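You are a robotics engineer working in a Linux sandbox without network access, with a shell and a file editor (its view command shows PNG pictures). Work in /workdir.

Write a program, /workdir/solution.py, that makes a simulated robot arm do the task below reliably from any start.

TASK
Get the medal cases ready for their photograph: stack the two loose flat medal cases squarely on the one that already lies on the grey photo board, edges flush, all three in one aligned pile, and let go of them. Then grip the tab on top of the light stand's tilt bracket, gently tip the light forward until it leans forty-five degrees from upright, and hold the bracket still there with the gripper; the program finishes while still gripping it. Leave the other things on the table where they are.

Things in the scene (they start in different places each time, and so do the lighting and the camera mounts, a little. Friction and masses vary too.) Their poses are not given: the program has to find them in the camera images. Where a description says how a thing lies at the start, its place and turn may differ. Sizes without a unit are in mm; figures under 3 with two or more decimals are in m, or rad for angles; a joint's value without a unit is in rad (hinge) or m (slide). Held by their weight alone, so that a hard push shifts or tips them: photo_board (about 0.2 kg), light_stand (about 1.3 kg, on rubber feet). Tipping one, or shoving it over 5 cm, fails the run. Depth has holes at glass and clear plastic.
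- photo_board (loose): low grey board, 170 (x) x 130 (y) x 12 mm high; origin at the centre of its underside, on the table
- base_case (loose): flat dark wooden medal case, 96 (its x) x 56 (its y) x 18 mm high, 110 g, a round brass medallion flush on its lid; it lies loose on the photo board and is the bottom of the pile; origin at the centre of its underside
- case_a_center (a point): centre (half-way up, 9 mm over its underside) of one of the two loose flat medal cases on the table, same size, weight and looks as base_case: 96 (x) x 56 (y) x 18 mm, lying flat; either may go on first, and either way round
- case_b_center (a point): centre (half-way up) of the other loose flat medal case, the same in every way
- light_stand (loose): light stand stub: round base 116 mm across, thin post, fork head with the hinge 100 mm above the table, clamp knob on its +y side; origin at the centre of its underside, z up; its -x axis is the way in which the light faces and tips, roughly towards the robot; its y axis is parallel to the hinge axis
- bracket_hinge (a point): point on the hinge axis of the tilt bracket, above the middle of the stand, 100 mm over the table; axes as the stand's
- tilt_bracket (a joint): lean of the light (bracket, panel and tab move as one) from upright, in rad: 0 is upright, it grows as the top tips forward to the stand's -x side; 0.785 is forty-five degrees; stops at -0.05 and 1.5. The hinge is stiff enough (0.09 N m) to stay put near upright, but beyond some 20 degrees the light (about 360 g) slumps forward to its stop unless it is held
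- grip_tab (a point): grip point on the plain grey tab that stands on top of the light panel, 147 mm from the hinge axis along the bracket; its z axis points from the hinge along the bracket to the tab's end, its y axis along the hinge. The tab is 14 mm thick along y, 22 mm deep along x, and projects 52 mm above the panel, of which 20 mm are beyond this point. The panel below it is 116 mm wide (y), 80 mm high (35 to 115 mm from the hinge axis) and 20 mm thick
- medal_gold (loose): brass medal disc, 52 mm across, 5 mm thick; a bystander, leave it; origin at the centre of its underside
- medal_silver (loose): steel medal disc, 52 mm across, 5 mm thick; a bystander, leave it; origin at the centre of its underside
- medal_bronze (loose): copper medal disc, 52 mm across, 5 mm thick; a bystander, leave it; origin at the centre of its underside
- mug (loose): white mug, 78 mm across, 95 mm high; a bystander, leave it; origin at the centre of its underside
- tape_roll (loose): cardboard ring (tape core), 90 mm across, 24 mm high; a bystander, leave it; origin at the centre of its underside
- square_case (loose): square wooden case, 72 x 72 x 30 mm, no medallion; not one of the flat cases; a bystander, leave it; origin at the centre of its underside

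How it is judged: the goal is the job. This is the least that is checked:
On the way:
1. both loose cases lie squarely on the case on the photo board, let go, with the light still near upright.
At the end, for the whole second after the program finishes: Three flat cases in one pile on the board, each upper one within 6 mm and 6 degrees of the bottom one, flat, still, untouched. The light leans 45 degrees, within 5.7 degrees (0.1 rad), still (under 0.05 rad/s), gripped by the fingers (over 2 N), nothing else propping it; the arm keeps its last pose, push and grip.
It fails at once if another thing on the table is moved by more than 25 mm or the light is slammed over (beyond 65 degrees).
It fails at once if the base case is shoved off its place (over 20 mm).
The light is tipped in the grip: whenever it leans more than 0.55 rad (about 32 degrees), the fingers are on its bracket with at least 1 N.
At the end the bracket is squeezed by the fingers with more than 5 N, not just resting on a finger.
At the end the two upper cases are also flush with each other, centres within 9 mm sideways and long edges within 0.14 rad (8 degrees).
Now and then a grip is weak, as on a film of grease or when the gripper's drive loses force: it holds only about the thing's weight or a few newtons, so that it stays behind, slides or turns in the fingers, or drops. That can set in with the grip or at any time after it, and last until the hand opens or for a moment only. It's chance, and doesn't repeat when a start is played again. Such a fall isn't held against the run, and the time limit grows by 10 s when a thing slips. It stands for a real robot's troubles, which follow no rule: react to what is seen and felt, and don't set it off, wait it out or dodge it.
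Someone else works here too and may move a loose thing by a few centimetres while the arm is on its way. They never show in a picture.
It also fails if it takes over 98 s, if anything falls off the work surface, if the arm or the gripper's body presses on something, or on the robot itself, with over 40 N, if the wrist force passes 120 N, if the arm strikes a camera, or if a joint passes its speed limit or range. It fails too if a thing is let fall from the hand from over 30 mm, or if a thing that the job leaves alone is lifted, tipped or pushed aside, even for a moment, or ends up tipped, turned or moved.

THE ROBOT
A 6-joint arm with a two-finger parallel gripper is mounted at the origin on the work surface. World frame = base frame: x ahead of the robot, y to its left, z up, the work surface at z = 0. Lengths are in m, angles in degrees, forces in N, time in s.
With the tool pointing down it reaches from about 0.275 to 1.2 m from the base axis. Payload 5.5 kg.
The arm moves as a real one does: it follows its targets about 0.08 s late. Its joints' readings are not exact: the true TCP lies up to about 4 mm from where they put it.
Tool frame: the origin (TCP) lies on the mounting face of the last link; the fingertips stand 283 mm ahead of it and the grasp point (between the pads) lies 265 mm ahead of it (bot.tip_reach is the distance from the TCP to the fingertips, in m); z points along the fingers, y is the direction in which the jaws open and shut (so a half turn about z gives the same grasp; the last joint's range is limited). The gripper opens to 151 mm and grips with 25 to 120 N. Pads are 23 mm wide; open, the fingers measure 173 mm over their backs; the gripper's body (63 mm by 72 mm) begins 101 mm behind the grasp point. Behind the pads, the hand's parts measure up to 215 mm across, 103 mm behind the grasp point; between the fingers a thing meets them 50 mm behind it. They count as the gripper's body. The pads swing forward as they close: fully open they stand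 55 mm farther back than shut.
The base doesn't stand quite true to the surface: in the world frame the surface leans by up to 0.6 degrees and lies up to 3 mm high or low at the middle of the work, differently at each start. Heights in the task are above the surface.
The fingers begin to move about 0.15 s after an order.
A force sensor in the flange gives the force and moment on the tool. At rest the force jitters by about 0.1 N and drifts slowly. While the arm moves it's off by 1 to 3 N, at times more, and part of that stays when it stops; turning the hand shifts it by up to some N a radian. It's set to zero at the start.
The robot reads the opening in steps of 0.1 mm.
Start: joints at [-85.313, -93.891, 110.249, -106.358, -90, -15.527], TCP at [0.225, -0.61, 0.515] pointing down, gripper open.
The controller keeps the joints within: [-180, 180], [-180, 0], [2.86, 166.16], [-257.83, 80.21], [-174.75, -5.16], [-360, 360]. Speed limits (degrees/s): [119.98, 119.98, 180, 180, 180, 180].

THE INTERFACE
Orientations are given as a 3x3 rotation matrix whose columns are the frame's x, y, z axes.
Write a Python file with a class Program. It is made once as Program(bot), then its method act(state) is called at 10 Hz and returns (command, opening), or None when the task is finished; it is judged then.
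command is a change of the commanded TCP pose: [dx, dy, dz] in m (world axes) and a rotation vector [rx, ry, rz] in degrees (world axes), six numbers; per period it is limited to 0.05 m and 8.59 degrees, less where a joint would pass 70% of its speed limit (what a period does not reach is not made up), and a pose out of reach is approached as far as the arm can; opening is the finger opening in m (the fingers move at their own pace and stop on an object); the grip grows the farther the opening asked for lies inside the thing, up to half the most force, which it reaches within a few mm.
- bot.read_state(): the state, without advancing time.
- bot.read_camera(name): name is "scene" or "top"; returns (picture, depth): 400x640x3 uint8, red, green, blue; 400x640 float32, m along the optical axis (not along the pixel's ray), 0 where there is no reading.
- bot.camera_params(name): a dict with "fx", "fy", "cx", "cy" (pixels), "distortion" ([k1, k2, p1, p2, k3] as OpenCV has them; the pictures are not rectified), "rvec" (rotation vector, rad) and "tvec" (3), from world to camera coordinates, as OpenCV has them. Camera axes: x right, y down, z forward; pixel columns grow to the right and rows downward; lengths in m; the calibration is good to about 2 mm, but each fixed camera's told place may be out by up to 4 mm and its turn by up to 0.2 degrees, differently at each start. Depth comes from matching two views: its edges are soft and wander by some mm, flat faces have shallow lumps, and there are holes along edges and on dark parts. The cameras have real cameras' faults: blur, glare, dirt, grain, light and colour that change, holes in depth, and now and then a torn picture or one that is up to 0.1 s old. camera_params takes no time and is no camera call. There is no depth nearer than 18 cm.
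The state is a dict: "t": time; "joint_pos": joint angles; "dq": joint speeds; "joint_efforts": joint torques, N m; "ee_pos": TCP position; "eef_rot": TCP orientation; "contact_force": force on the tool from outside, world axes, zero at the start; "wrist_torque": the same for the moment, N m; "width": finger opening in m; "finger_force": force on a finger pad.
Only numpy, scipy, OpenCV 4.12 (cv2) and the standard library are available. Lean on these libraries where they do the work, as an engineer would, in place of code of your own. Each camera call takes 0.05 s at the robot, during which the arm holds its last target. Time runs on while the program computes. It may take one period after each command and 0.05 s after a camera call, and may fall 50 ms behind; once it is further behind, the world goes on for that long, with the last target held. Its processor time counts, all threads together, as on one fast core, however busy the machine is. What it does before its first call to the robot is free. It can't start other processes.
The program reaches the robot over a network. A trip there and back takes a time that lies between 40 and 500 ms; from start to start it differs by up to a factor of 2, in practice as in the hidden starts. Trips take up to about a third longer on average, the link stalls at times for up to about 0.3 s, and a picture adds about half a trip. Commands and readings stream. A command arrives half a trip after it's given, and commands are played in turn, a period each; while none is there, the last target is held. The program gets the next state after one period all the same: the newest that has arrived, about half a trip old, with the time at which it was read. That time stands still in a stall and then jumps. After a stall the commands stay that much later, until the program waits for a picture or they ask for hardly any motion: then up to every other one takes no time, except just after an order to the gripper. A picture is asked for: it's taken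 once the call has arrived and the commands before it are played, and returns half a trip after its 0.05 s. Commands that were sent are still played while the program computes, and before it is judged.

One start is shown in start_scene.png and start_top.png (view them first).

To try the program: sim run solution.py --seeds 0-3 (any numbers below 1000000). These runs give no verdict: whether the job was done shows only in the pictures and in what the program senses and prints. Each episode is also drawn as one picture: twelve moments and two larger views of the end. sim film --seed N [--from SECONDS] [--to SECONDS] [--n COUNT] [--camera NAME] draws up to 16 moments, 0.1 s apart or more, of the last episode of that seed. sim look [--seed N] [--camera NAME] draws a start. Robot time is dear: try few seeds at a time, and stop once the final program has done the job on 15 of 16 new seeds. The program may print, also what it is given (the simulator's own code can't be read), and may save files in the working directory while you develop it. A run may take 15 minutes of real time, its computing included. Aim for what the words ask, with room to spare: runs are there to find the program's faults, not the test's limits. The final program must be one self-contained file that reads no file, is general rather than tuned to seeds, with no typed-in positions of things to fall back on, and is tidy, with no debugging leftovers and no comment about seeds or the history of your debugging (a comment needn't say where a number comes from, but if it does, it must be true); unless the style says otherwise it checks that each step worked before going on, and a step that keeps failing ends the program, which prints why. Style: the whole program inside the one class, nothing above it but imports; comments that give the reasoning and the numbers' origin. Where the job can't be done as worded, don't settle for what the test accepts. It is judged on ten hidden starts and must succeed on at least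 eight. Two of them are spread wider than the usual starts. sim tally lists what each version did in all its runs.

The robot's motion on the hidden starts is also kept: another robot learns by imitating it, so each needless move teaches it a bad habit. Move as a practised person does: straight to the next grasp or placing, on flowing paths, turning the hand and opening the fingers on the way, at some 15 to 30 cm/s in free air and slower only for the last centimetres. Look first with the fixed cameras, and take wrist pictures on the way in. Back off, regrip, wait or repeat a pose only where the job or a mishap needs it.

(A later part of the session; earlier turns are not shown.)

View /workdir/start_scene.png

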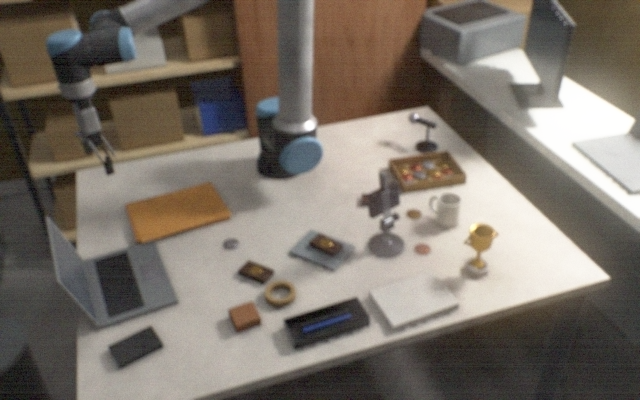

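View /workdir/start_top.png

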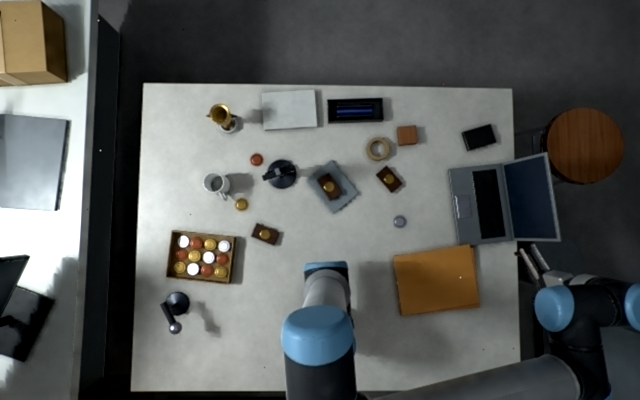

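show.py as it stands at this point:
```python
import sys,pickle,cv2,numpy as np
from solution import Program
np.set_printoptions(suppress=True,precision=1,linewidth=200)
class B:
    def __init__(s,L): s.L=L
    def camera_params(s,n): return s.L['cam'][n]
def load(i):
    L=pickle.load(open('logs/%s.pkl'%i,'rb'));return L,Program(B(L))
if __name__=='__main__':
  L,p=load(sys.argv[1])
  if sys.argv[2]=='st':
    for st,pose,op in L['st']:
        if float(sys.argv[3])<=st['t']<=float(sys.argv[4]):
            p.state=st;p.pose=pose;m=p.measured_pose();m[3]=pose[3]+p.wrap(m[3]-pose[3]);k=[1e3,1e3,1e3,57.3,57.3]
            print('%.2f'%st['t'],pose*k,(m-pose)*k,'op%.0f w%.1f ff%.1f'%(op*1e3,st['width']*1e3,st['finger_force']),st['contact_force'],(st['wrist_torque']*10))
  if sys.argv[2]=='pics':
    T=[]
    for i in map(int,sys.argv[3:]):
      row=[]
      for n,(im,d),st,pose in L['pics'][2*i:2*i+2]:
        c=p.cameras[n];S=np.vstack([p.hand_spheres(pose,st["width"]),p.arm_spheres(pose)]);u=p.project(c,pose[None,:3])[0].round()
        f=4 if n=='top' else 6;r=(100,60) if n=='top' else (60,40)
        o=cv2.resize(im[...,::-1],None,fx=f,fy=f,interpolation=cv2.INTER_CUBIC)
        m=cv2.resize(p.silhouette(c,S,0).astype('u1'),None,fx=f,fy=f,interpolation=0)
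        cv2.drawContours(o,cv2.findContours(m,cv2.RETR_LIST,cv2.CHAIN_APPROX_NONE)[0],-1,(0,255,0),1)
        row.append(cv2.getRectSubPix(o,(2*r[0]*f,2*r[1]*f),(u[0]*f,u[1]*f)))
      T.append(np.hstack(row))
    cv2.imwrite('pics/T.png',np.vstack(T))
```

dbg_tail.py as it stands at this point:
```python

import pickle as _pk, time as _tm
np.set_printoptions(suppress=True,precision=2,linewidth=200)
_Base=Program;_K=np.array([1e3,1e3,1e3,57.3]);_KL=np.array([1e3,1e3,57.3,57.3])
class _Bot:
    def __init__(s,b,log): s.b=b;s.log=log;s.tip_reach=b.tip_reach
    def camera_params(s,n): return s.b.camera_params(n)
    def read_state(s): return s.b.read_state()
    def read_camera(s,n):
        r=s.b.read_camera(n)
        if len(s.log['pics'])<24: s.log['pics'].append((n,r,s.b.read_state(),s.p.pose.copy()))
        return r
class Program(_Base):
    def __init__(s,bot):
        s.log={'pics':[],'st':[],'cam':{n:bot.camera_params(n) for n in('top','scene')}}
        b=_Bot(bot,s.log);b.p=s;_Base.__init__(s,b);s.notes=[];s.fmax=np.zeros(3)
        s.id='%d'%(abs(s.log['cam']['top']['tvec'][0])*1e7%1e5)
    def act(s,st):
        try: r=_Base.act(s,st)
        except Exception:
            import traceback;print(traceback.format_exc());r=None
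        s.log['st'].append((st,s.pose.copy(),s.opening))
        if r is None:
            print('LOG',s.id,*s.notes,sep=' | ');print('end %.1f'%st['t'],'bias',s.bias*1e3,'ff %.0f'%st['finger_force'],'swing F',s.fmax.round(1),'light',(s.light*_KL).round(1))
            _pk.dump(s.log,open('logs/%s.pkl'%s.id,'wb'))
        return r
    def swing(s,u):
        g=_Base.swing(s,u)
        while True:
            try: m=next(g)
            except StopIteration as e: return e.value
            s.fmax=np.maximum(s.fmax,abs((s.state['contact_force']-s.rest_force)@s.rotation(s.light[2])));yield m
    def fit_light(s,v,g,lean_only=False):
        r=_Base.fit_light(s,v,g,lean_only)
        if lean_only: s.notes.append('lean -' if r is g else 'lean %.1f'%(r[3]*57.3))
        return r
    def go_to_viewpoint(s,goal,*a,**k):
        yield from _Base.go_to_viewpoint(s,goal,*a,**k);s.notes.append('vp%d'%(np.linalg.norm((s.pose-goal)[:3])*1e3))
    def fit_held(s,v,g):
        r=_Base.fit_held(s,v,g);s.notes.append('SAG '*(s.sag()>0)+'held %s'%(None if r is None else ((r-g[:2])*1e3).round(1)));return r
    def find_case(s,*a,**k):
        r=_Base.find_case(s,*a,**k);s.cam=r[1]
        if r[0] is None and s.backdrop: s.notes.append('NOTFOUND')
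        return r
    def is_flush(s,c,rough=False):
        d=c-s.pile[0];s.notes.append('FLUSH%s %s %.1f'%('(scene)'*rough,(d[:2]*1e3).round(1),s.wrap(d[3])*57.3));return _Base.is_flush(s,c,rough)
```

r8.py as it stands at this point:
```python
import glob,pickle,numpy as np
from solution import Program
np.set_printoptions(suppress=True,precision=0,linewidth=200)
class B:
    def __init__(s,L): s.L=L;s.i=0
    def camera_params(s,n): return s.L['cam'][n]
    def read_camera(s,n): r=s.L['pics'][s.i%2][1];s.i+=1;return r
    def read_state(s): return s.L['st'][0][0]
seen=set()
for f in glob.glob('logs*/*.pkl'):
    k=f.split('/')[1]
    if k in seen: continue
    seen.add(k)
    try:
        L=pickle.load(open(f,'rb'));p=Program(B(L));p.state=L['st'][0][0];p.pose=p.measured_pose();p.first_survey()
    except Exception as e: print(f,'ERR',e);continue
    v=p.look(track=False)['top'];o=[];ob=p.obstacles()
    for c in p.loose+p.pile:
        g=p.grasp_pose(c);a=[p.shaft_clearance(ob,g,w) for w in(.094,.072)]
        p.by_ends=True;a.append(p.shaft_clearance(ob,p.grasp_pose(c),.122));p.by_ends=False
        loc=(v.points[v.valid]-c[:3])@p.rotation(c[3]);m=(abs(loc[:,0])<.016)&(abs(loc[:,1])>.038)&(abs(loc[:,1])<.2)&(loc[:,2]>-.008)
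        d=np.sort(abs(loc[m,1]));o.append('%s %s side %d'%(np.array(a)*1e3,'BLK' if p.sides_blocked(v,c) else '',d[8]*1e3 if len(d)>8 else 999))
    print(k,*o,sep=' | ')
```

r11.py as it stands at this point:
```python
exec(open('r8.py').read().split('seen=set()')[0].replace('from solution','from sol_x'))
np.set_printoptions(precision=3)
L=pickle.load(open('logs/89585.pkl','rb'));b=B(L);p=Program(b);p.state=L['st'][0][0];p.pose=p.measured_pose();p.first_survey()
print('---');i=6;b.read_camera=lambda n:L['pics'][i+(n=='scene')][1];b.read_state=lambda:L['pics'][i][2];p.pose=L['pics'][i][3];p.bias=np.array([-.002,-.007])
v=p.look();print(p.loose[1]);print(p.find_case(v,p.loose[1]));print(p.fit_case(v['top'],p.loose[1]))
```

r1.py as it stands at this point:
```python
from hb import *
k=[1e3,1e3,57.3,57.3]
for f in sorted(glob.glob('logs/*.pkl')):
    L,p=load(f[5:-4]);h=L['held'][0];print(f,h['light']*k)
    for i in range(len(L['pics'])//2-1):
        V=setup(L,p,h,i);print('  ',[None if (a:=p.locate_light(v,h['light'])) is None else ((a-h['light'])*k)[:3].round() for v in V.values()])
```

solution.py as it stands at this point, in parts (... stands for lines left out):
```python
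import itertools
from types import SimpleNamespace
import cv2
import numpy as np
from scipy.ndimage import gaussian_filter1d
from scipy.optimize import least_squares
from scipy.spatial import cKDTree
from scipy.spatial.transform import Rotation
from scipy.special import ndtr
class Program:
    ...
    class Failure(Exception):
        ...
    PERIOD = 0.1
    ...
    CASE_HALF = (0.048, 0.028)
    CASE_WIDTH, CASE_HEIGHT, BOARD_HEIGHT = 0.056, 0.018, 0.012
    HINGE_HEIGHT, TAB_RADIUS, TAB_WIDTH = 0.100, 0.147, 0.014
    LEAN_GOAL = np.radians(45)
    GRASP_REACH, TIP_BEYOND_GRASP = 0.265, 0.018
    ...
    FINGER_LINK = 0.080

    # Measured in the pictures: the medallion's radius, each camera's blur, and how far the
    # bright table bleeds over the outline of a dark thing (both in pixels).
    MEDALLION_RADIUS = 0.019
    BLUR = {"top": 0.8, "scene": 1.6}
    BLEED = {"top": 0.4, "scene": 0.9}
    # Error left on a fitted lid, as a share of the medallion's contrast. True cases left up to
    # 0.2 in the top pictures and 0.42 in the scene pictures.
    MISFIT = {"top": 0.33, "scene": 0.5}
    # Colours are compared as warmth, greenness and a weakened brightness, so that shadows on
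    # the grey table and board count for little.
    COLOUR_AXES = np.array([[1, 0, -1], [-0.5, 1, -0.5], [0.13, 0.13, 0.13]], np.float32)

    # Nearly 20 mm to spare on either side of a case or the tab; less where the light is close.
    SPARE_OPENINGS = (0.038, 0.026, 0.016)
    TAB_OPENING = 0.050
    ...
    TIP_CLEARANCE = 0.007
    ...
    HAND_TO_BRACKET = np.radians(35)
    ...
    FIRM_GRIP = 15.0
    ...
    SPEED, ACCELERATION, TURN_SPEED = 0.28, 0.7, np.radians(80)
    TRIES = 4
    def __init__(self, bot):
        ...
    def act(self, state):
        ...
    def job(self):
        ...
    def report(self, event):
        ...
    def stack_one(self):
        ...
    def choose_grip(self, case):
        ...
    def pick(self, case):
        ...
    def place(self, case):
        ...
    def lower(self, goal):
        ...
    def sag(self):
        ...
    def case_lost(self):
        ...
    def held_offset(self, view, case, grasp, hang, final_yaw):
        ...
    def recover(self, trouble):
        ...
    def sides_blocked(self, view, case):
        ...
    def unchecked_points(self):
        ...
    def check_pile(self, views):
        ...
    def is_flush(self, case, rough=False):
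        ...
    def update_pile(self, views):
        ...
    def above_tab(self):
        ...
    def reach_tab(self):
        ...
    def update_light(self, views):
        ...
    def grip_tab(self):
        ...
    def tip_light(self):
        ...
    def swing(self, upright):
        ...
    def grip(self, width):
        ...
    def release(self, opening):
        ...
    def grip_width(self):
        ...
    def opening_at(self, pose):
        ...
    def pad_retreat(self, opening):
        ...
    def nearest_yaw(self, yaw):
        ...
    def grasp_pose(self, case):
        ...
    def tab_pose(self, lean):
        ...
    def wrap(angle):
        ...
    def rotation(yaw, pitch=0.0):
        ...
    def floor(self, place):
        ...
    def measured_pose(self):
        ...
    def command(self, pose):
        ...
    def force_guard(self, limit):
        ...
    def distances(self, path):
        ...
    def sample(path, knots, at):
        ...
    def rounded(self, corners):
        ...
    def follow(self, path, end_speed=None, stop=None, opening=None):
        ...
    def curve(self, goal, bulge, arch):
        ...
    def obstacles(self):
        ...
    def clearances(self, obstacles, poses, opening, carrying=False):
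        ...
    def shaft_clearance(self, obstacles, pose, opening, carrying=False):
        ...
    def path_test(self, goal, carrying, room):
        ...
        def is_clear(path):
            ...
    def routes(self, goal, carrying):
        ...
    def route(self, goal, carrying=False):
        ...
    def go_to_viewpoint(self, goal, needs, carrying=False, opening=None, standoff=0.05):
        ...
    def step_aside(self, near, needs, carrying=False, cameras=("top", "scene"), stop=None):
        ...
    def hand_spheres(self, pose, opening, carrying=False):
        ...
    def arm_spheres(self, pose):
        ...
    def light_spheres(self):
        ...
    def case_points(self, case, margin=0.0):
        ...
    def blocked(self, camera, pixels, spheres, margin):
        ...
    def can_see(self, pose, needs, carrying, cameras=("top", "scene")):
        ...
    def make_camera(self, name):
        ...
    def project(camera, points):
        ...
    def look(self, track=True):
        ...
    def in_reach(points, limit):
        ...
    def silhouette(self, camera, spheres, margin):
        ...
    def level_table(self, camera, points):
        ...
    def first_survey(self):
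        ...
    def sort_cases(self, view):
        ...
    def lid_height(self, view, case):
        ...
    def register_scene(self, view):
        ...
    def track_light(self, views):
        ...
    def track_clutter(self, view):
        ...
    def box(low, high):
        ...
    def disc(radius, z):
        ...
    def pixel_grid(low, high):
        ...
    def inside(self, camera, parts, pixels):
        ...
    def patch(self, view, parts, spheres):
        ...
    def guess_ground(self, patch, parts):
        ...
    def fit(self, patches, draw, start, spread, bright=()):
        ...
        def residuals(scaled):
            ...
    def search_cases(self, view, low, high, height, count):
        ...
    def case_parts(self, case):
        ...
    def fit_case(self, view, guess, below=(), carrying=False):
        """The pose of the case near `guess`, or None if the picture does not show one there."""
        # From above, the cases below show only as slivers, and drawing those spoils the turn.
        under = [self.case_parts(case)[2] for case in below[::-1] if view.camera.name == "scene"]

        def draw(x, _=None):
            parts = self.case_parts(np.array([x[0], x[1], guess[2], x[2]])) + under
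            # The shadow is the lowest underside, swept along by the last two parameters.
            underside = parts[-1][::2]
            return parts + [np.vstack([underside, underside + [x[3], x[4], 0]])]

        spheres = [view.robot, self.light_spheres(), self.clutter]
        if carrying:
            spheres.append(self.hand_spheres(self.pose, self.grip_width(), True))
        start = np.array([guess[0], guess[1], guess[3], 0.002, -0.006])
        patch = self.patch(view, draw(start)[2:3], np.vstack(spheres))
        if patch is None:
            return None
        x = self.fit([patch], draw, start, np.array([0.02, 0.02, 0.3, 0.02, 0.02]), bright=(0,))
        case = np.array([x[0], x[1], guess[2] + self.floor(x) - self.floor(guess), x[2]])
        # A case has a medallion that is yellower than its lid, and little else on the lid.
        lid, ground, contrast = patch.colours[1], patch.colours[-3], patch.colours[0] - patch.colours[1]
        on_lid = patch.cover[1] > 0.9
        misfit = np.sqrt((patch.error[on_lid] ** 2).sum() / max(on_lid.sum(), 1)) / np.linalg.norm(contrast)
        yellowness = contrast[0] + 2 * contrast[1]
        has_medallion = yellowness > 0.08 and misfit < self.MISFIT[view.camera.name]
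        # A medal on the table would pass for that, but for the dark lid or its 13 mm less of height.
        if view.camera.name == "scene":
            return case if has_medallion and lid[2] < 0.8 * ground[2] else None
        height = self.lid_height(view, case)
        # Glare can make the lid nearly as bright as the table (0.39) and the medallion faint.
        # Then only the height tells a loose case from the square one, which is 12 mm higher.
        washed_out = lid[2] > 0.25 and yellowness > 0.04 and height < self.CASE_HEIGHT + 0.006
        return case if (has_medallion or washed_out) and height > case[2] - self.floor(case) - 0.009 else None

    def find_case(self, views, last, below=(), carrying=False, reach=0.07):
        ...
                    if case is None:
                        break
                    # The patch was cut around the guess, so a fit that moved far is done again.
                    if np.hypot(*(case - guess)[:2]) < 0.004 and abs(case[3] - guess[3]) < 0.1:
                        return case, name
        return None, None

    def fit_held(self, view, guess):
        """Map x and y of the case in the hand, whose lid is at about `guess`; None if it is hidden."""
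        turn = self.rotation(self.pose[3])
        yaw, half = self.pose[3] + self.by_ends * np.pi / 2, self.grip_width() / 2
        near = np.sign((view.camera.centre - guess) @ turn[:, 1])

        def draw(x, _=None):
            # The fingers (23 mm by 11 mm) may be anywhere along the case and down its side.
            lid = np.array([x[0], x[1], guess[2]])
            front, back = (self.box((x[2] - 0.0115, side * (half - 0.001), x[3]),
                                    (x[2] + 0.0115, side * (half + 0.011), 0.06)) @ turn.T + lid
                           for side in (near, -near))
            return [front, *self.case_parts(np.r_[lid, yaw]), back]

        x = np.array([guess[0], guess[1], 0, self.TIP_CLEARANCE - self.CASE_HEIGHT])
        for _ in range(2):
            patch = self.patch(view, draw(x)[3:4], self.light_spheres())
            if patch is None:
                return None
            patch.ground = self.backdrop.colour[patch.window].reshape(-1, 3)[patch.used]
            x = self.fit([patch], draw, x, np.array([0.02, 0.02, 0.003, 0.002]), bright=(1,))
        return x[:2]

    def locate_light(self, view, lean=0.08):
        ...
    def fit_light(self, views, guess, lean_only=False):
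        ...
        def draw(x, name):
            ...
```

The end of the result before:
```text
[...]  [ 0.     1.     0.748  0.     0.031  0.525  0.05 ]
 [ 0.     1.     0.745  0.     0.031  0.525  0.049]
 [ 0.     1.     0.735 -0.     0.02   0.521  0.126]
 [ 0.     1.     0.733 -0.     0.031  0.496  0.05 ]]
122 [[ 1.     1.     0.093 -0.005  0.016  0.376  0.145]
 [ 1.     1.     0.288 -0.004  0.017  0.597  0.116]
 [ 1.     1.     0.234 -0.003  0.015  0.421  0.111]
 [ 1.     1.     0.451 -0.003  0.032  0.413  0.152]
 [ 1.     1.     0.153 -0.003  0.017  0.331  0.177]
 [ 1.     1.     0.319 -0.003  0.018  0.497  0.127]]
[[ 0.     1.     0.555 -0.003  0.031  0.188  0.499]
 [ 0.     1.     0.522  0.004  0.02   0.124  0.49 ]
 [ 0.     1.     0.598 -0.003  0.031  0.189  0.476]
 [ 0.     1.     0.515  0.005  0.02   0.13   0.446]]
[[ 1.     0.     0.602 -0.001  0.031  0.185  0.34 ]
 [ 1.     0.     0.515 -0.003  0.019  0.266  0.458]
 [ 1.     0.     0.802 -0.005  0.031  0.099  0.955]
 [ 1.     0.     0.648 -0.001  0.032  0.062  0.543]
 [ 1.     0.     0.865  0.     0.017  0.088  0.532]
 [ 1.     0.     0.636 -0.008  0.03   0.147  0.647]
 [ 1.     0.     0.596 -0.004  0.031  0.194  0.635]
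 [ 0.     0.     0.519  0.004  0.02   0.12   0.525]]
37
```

```bash
cd /workdir && python - <<'E'
exec(open('ed.py').read())
R("lid[2] < 0.8 * ground[2]","lid[2] < 0.87 * ground[2]")
R('''True cases left up to
    # 0.2 in the top pictures and 0.42 in the scene pictures.''','''Flat cases mostly leave
    # under 0.2 in the top pictures and under 0.45 in the scene pictures; the square case over 0.5.''')
W()
E
md5sum solution.py; sim run solution.py --seeds 44-51 | grep -v drawn; sim run solution.py --seeds 52-59 | grep -v drawn; ls -t pics | head -16
```

```text
f66cdb1fe7c627285ecce1c4cfa19b3f  solution.py
seed 44: ran (25.24 s, 1.66 s of it while the program computed)
  peaks (forces smoothed over 0.04 s; joint_speed as a share of its limit): {'wrist_N': 16.09, 'joint_speed': 0.48}
seed 45: ran (26.47 s, 1.61 s of it while the program computed)
  peaks (forces smoothed over 0.04 s; joint_speed as a share of its limit): {'wrist_N': 15.11, 'joint_speed': 0.41}
seed 46: ran (25.77 s, 1.6 s of it while the program computed)
  peaks (forces smoothed over 0.04 s; joint_speed as a share of its limit): {'wrist_N': 15.21, 'joint_speed': 0.39}
seed 47: ran (26.03 s, 1.84 s of it while the program computed)
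  peaks (forces smoothed over 0.04 s; joint_speed as a share of its limit): {'wrist_N': 17.71, 'joint_speed': 0.33}
  printed:
    5.5 s: the case stayed behind
seed 48: stopped at 5.48 s: the force at the wrist passed 120 N (5.48 s, 0.81 s of it while the program computed)
  peaks (forces smoothed over 0.04 s; joint_speed as a share of its limit): {'wrist_N': 125.34, 'joint_speed': 0.2}; upsets: ['case_a was moved 16 mm at 2.7 s']
seed 49: ran (25.07 s, 1.68 s of it while the program computed)
  peaks (forces smoothed over 0.04 s; joint_speed as a share of its limit): {'wrist_N': 15.7, 'joint_speed': 0.38}; upsets: ['case_a was moved 26 mm at 8.2 s']
seed 50: ran (25.56 s, 1.57 s of it while the program computed)
  peaks (forces smoothed over 0.04 s; joint_speed as a share of its limit): {'wrist_N': 16.23, 'joint_speed': 0.42}
seed 51: ran (53.78 s, 2.62 s of it while the program computed)
  peaks (forces smoothed over 0.04 s; joint_speed as a share of its limit): {'wrist_N': 14.75, 'joint_speed': 0.33}
  printed:
    20.0 s: the case is not flush; setting it again
    22.5 s: the case is not where it was; looking again
    31.4 s: the case is not flush; setting it again
    34.1 s: the case is not where it was; looking again
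    43.4 s: the case is not flush; setting it again
    45.8 s: the case is not where it was; looking again
    Stopped at 52.4 s: the cases could not be set in a flush pile
8 run
seed 52: ran (24.22 s, 1.59 s of it while the program computed)
  peaks (forces smoothed over 0.04 s; joint_speed as a share of its limit): {'wrist_N': 18.55, 'joint_speed': 0.31}
seed 53: ran (26.33 s, 1.88 s of it while the program computed)
  peaks (forces smoothed over 0.04 s; joint_speed as a share of its limit): {'wrist_N': 15.73, 'joint_speed': 0.45}
seed 54: ran (25.45 s, 1.74 s of it while the program computed)
  peaks (forces smoothed over 0.04 s; joint_speed as a share of its limit): {'wrist_N': 14.46, 'joint_speed': 0.34}; upsets: ['case_a was moved 30 mm at 10.4 s']
seed 55: stopped at 5.04 s: the force at the wrist passed 120 N (5.04 s, 1.0 s of it while the program computed)
  peaks (forces smoothed over 0.04 s; joint_speed as a share of its limit): {'wrist_N': 123.93, 'joint_speed': 0.22}; upsets: ['case_a was moved 21 mm at 2.6 s']
seed 56: ran (26.7 s, 2.0 s of it while the program computed)
  peaks (forces smoothed over 0.04 s; joint_speed as a share of its limit): {'wrist_N': 16.69, 'joint_speed': 0.46}
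seed 57: ran (24.68 s, 1.68 s of it while the program computed)
  peaks (forces smoothed over 0.04 s; joint_speed as a share of its limit): {'wrist_N': 15.68, 'joint_speed': 0.35}
seed 58: ran (24.65 s, 1.31 s of it while the program computed)
  peaks (forces smoothed over 0.04 s; joint_speed as a share of its limit): {'wrist_N': 16.64, 'joint_speed': 0.29}; upsets: ['case_a was moved 17 mm at 2.1 s']
seed 59: ran (24.57 s, 1.37 s of it while the program computed)
  peaks (forces smoothed over 0.04 s; joint_speed as a share of its limit): {'wrist_N': 17.3, 'joint_speed': 0.31}; upsets: ['case_a was moved 15 mm at 9.3 s']
8 run
film_85_59.png
film_85_58.png
film_85_57.png
film_85_56.png
film_85_55.png
film_85_54.png
film_85_53.png
film_85_52.png
film_77_51.png
film_77_50.png
film_77_49.png
film_77_48.png
film_77_47.png
film_77_46.png
film_77_45.png
film_77_44.png
```

```bash
cd /workdir && python - <<'E'
s=open('dbg_tail.py').read()
s=s.replace("        if r is None:\n","        if r is None or (abs(st['contact_force'][2])>25 and not getattr(s,'d',0) and st['finger_force']<20):\n            s.d=1\n")
s=s.replace("s.cam=r[1]\n","s.cam=r[1]\n        if r[0] is not None and s.backdrop and np.hypot(*(r[0]-a[1])[:2])>.005: s.notes.append('MOVED(%s)@%.1f %s'%(r[1],s.state['t'],((r[0]-a[1])*_K).round(0)))\n")
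s=s.replace("s.notes.append('vp%d'%(np.linalg.norm((s.pose-goal)[:3])*1e3))","s.notes.append('vp%d@%.1f'%(np.linalg.norm((s.pose-goal)[:3])*1e3,s.state['t']))")
s=s.replace("    def fit_held","    def pick(s,c):\n        if s.state['t']<6: print('pick',s.id,s.state['t'],c*_K,*s.notes)\n        return (yield from _Base.pick(s,c))\n    def fit_held")
open('dbg_tail.py','w').write(s)
E
cat solution.py dbg_tail.py > dbg.py; for n in 48 55 51; do sim run dbg.py --seeds $n | grep -v drawn; done
```

```bash
cd /workdir && sim film --seed 48 --from 2.2 --to 5.5 --n 12 --camera scene
```

```text
seed 48: stopped at 5.48 s: the force at the wrist passed 120 N (5.48 s, 0.78 s of it while the program computed)
  peaks (forces smoothed over 0.04 s; joint_speed as a share of its limit): {'wrist_N': 126.03, 'joint_speed': 0.2}; upsets: ['case_a was moved 16 mm at 2.7 s']
  printed:
    pick 81933 4.1333 [ 635.4  -248.96   18.49  168.64] vp54@3.6 MOVED(scene)@4.1 [13. 14. -0.  6.]
1 run
seed 55: stopped at 4.89 s: the force at the wrist passed 120 N (4.89 s, 0.86 s of it while the program computed)
  peaks (forces smoothed over 0.04 s; joint_speed as a share of its limit): {'wrist_N': 125.14, 'joint_speed': 0.22}; upsets: ['case_a was moved 21 mm at 2.6 s']
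  printed:
    pick 59766 3.4833 [ 506.96 -204.97   17.92  130.92] vp81@3.2 MOVED(scene)@3.5 [ 9. 18. -0.  8.]
1 run
seed 51: ran (53.52 s, 2.52 s of it while the program computed)
  peaks (forces smoothed over 0.04 s; joint_speed as a share of its limit): {'wrist_N': 14.67, 'joint_speed': 0.33}
  printed:
    pick 60652 4.275 [ 587.11 -264.93   20.66   12.17] vp54@3.8
    13.7 s: the case stayed behind
    24.2 s: the case is not flush; setting it again
    26.7 s: the case is not where it was; looking again
    36.3 s: the case is not flush; setting it again
    38.8 s: the case is not where it was; looking again
    47.9 s: the case is not flush; setting it again
    50.4 s: the case is not where it was; looking again
    Stopped at 51.6 s: the cases could not be set in a flush pile
    LOG | 60652 | vp54@3.8 | vp134@6.9 | held [-0.8  7.2] | vp176@10.8 | FLUSH [1.  0.5] -0.7 | vp435@13.7 | vp105@15.2 | vp78@19.6 | NOTFOUND | held [-5.9 -4.3] | vp0@23.8 | MOVED(top)@24.2 [ 4.  5. -0. -1.] | FLUSH [4.9 5.4] -1.1 | vp68@26.4 | NOTFOUND | FLUSH [5.1 5.5] -1.0 | vp63@31.4 | NOTFOUND | held [-7.5 -4.3] | vp0@35.7 | MOVED(top)@36.3 [4. 4. 0. 0.] | FLUSH [4.3 4. ] 0.4 | vp68@38.4 | NOTFOUND | FLUSH [4.5 4. ] 0.8 | vp63@43.5 | NOTFOUND | held [-8.1 -4.1] | vp0@47.5 | MOVED(top)@47.9 [ 7.  4.  0. -1.] | FLUSH [7.6 4.6] -0.5 | vp68@50.1 | NOTFOUND | FLUSH [7.7 4.6] -0.4
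    end 51.6 bias [ 5.18 -4.71] ff 0 swing F [0. 0. 0.] light [630.9 148.8  19.6   7.2]
1 run
```

```text
picture: /workdir/pics/part_1_48.png
```

```bash
cd /workdir && python show.py 81933 st 3.5 6; python show.py 59766 st 3.1 6;  python show.py 81933 pics 1; cp pics/T.png pics/T1.png; python show.py 59766 pics 1; python -c "
import cv2,numpy as np
cv2.imwrite('pics/T.png',np.vstack([cv2.imread('pics/T1.png'),cv2.imread('pics/T.png')]))"
```

View /workdir/pics/part_1_48.png

View /workdir/pics/T.png

```text
Traceback (most recent call last):
  File "/workdir/show.py", line 10, in <module>
    L,p=load(sys.argv[1])
        ~~~~^^^^^^^^^^^^^
  File "/workdir/show.py", line 8, in load
    L=pickle.load(open('logs/%s.pkl'%i,'rb'));return L,Program(B(L))
                  ~~~~^^^^^^^^^^^^^^^^^^^^^^
FileNotFoundError: [Errno 2] No such file or directory: 'logs/81933.pkl'
Traceback (most recent call last):
  File "/workdir/show.py", line 10, in <module>
    L,p=load(sys.argv[1])
        ~~~~^^^^^^^^^^^^^
  File "/workdir/show.py", line 8, in load
    L=pickle.load(open('logs/%s.pkl'%i,'rb'));return L,Program(B(L))
                  ~~~~^^^^^^^^^^^^^^^^^^^^^^
FileNotFoundError: [Errno 2] No such file or directory: 'logs/59766.pkl'
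Traceback (most recent call last):
  File "/workdir/show.py", line 10, in <module>
    L,p=load(sys.argv[1])
        ~~~~^^^^^^^^^^^^^
  File "/workdir/show.py", line 8, in load
    L=pickle.load(open('logs/%s.pkl'%i,'rb'));return L,Program(B(L))
                  ~~~~^^^^^^^^^^^^^^^^^^^^^^
FileNotFoundError: [Errno 2] No such file or directory: 'logs/81933.pkl'
Traceback (most recent call last):
  File "/workdir/show.py", line 10, in <module>
    L,p=load(sys.argv[1])
        ~~~~^^^^^^^^^^^^^
  File "/workdir/show.py", line 8, in load
    L=pickle.load(open('logs/%s.pkl'%i,'rb'));return L,Program(B(L))
                  ~~~~^^^^^^^^^^^^^^^^^^^^^^
FileNotFoundError: [Errno 2] No such file or directory: 'logs/59766.pkl'
```

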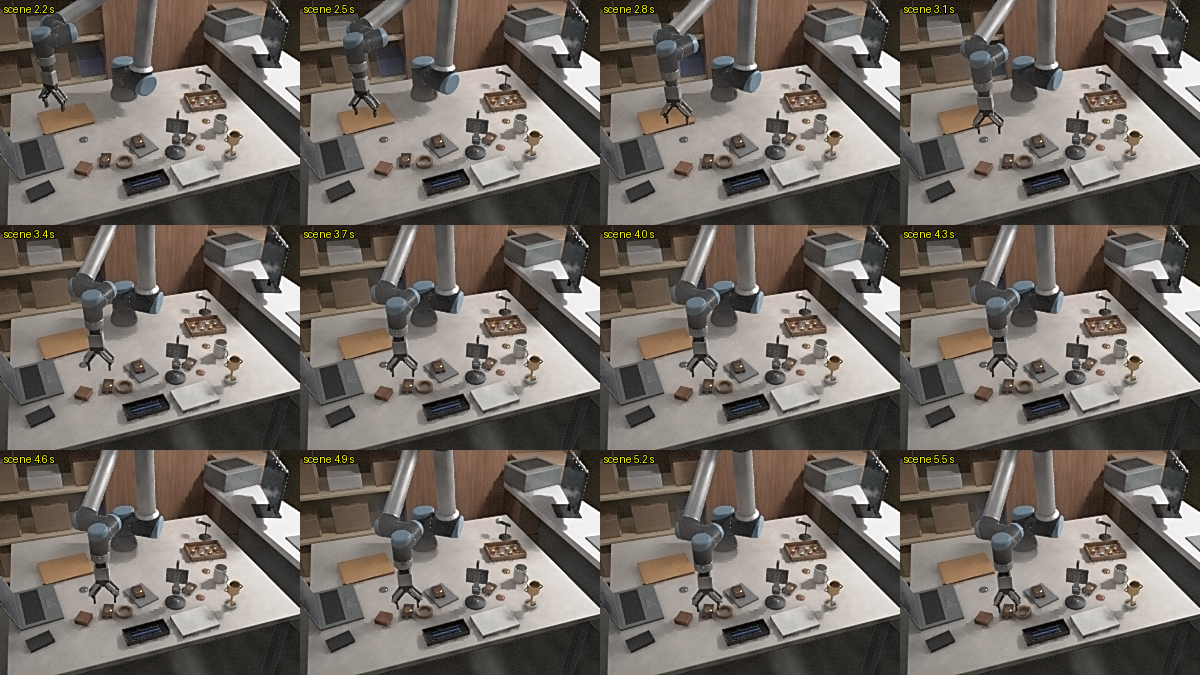

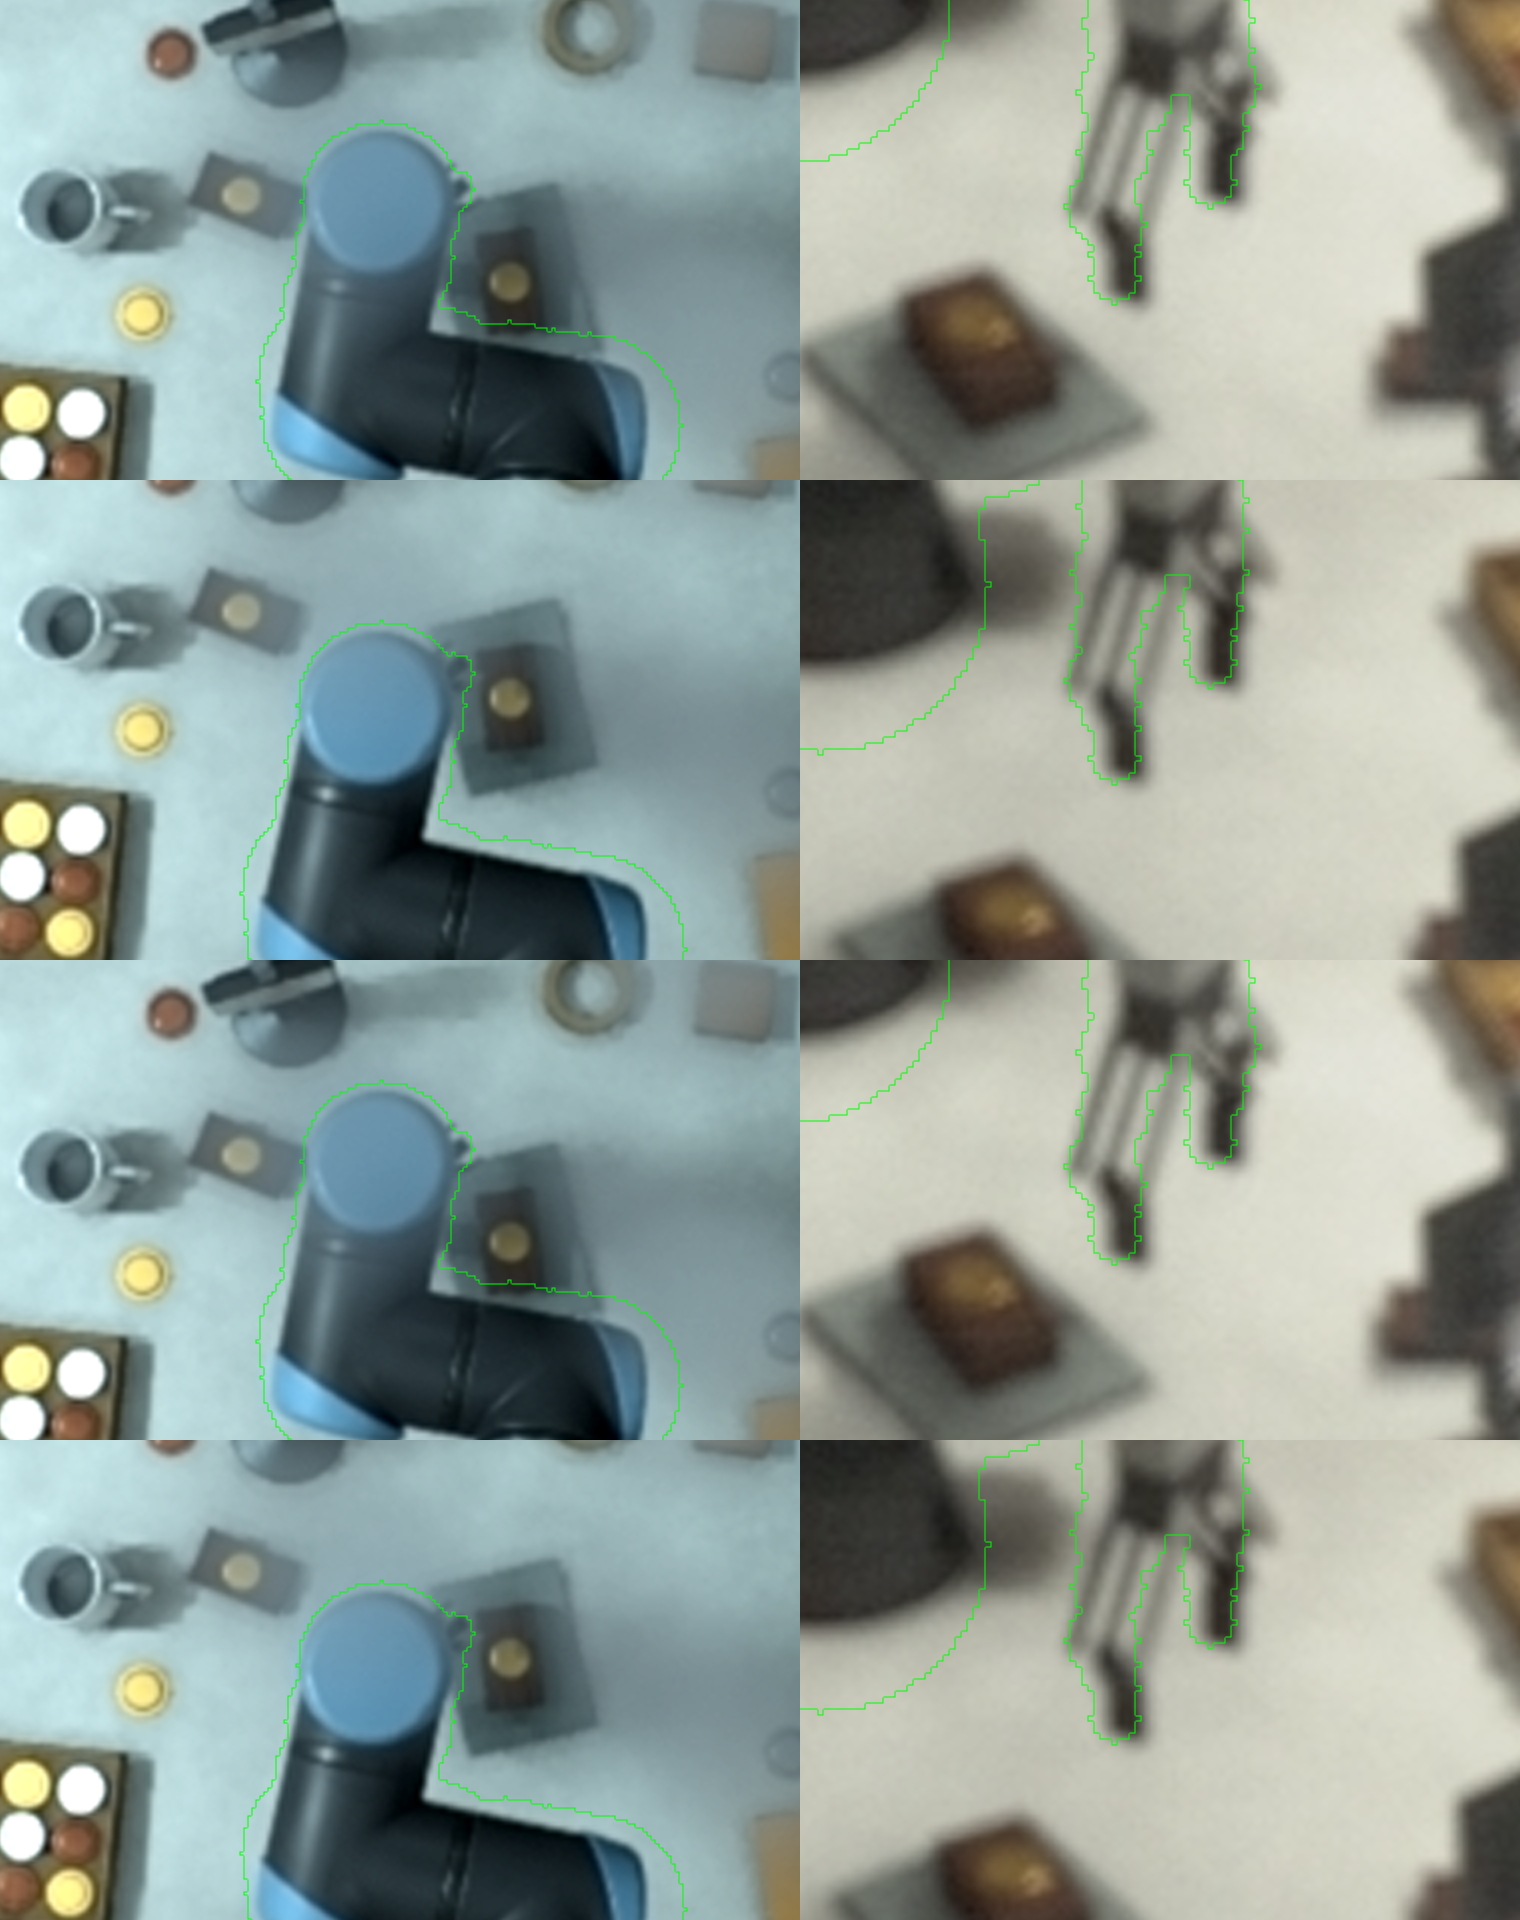

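```bash
cd /workdir && ls -t pics | head -8; python - <<'E'
import cv2,glob,os,numpy as np
o=[]
for n in (48,55,51):
    f=sorted(glob.glob('pics/film_*_%d.png'%n),key=os.path.getmtime)[-1];a=cv2.imread(f)[675:]
    o.append(np.hstack([cv2.resize(a[120:330,230:510],None,fx=2.2,fy=2.2,interpolation=2),cv2.resize(a[180:390,690:970],None,fx=2.2,fy=2.2,interpolation=2)]))
cv2.imwrite('pics/T.png',np.vstack(o))
E
```

View /workdir/pics/T.png

```text
T.png
T1.png
part_1_48.png
film_88_51.png
film_87_55.png
film_86_48.png
film_85_59.png
film_85_58.png
```

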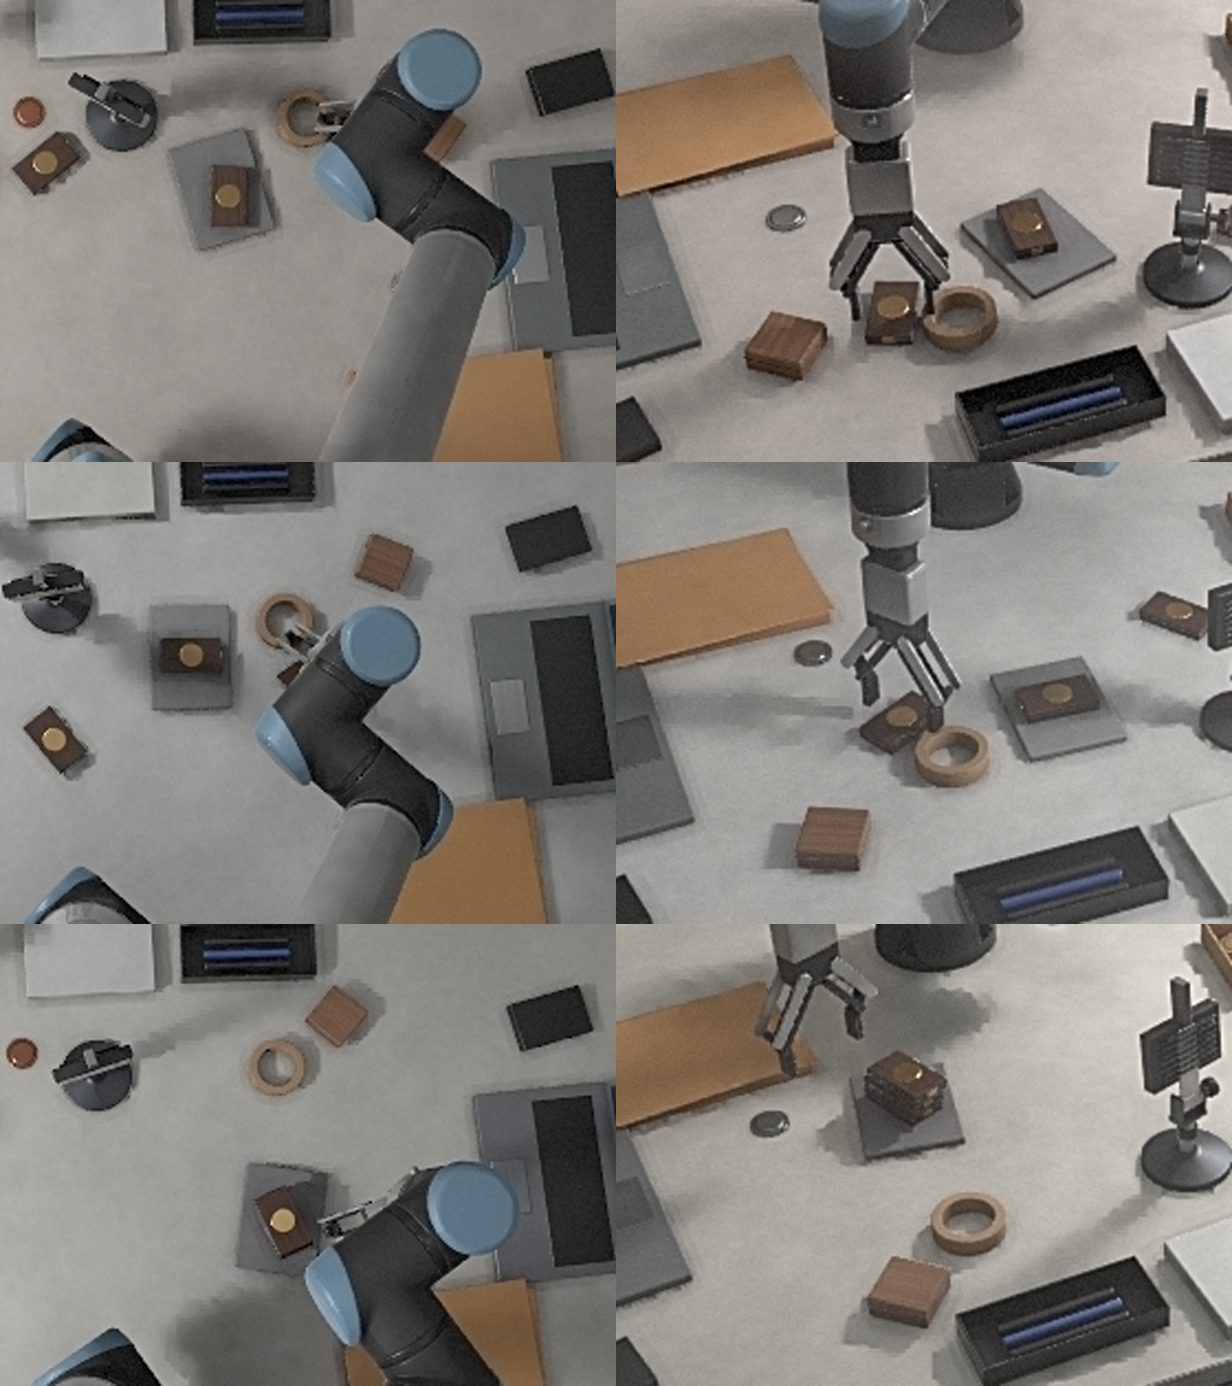

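```bash
cd /workdir && python - <<'E'
import pickle
L=pickle.load(open('/workdir/logs/60652.pkl','rb'));print([(i//2,round(p[2]['t'],1)) for i,p in enumerate(L['pics']) if i%2])
E
python show.py 60652 pics 2 5 7 9
```

View /workdir/pics/T.png

```text
[(0, 0.5), (1, 4.3), (2, 7.3), (3, 11.2), (4, 15.6), (5, 20.0), (6, 24.2), (7, 26.7), (8, 28.5), (9, 31.8), (10, 36.3), (11, 38.8)]
```

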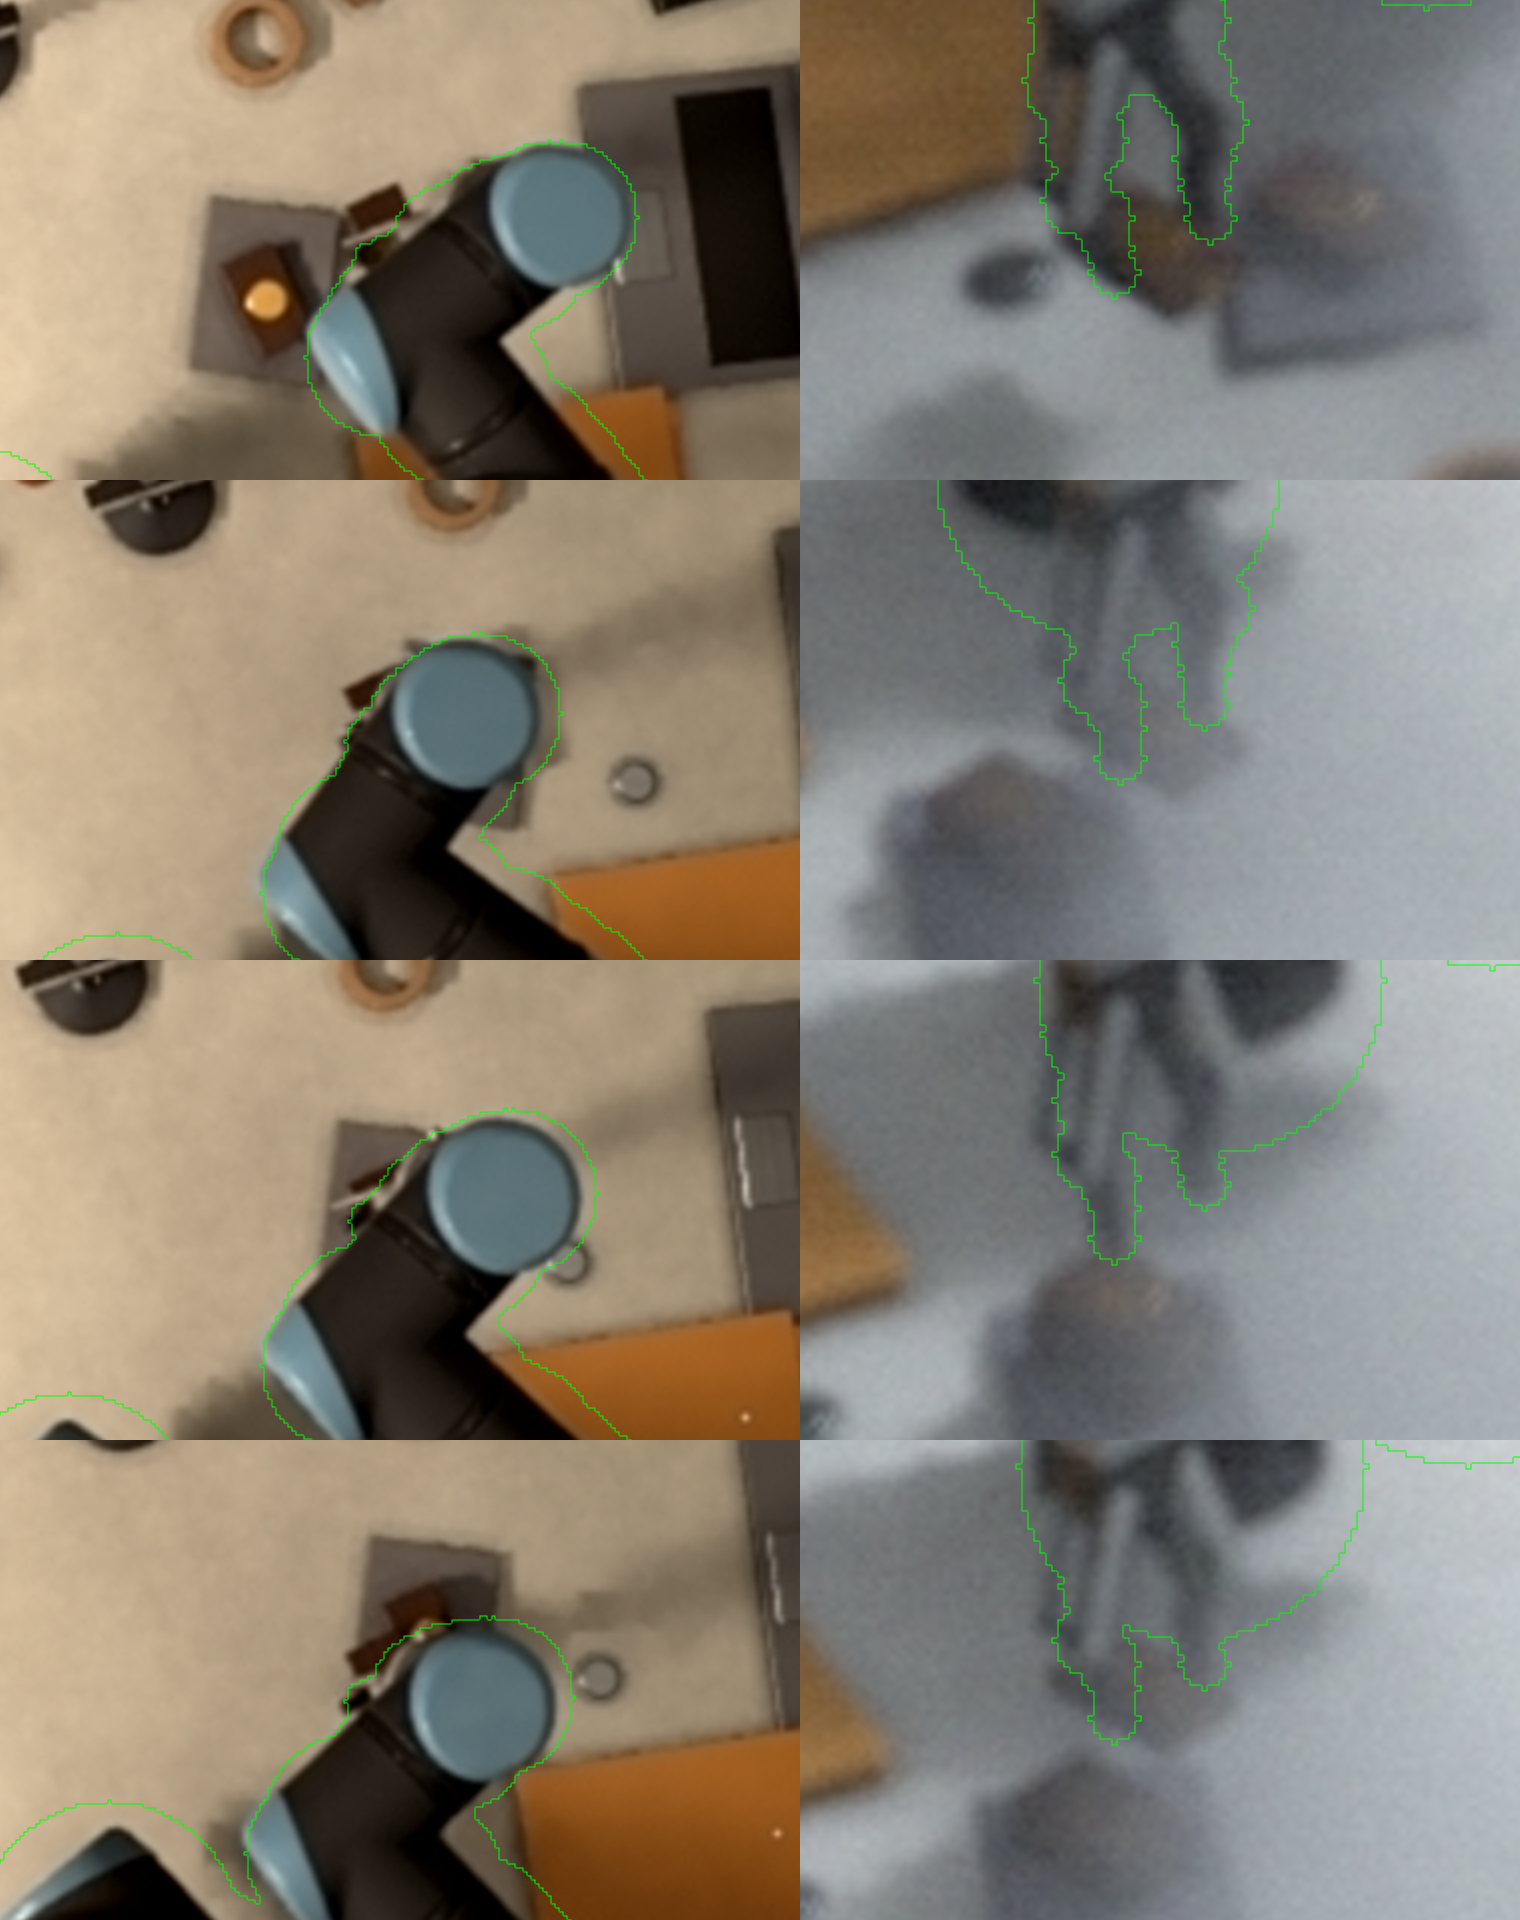

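```bash
cd /workdir && sed 's/^        return x\[:2\]$/        c=patch.colours;k=c[1]-c[2];self.q=(k[0]+2*k[1],c[2][0],c[2][2],c[0][2],np.linalg.norm((patch.cover[3]>.9)@(patch.ground+c[-3]-c[2]))\/(patch.cover[3]>.9).sum(),np.sqrt((patch.error**2).sum(1).mean()),*(1e3*x[2:]))\n&/' solution.py > sol_x.py; cat > r15.py <<'E'
exec(open('r8.py').read().split('seen=set()')[0].replace('from solution','from sol_x'))
np.set_printoptions(precision=3);O=[]
for f in glob.glob('logs/*.pkl'):
    L=pickle.load(open(f,'rb'));b=B(L);p=Program(b);p.state=L['st'][0][0];p.pose=p.measured_pose();p.first_survey()
    for i in range(2,len(L['pics'])-1,2):
        st=L['pics'][i][2]
        if not .05<st['width']<.057: continue
        b.read_camera=lambda n:L['pics'][i+(n=='scene')][1];b.read_state=lambda:st;p.pose=L['pics'][i][3]
        v=p.look(track=False);g=p.pose[:3]+[0,.003,-.0025];r=p.fit_held(v['scene'],g)
        if r is not None: O.append([int(f[5:-4]),i//2,*(r-g[:2])*1e3,*p.q])
O=np.array(O);print(len(O));print(O[np.argsort(O[:,4])[:16]]);print(np.median(O,0))
E
python r15.py
```

```text
50
[[55620.        4.       10.383    -1.634    -0.01     -0.012     0.309     0.047     0.054     0.099   -27.752    -9.734]
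 [60652.        5.       -8.513    -2.184     0.007    -0.001     0.273     0.21      0.048     0.024    -3.524    -8.303]
 [60652.        9.      -12.027    -2.151     0.02      0.024     0.236     0.19      0.07      0.025     4.949   -11.817]
 [25170.        4.       -1.353     5.367     0.094     0.06      0.157     0.035     0.243     0.026     2.574   -13.766]
 [37127.        4.        1.023    -0.626     0.094     0.181     0.139     0.122     0.322     0.036    -0.393    -9.389]
 [25170.        2.       -5.855     5.422     0.108     0.067     0.155     0.137     0.207     0.027    -5.336   -11.795]
 [ 7797.        4.       -1.484     7.232     0.133     0.121     0.139     0.099     0.328     0.027     6.702   -10.842]
 [99904.        4.        1.217    -0.59      0.142     0.09      0.148     0.02      0.286     0.035    -5.603   -15.652]
 [26876.        2.        0.916    -3.434     0.149     0.096     0.151     0.183     0.246     0.034    -0.112   -11.082]
 [16652.        2.        3.866    -2.132     0.153     0.168     0.149     0.085     0.247     0.027    -2.944   -10.068]
 [25597.        4.        8.32     -0.31      0.156     0.147     0.105    -0.058     0.32      0.035    -3.378   -10.223]
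 [99904.        2.       -2.631    -0.894     0.159     0.08      0.14     -0.05      0.241     0.026     3.499   -14.819]
 [37127.        2.       -3.275    -1.659     0.166     0.16      0.122     0.136     0.307     0.039    -3.416    -8.709]
 [25597.        2.        7.274    -0.976     0.168     0.141     0.116     0.097     0.26      0.028    -4.7     -16.18 ]
 [14064.        2.       -1.011    -1.786     0.174     0.136     0.115     0.084     0.248     0.029     1.243    -7.694]
 [85136.        4.       -1.649    -3.903     0.176     0.148     0.136     0.122     0.325     0.037    -0.019    -9.223]]
[48173.5       4.       -0.118    -0.608     0.229     0.143     0.123     0.097     0.294     0.032    -1.742   -11.109]
```

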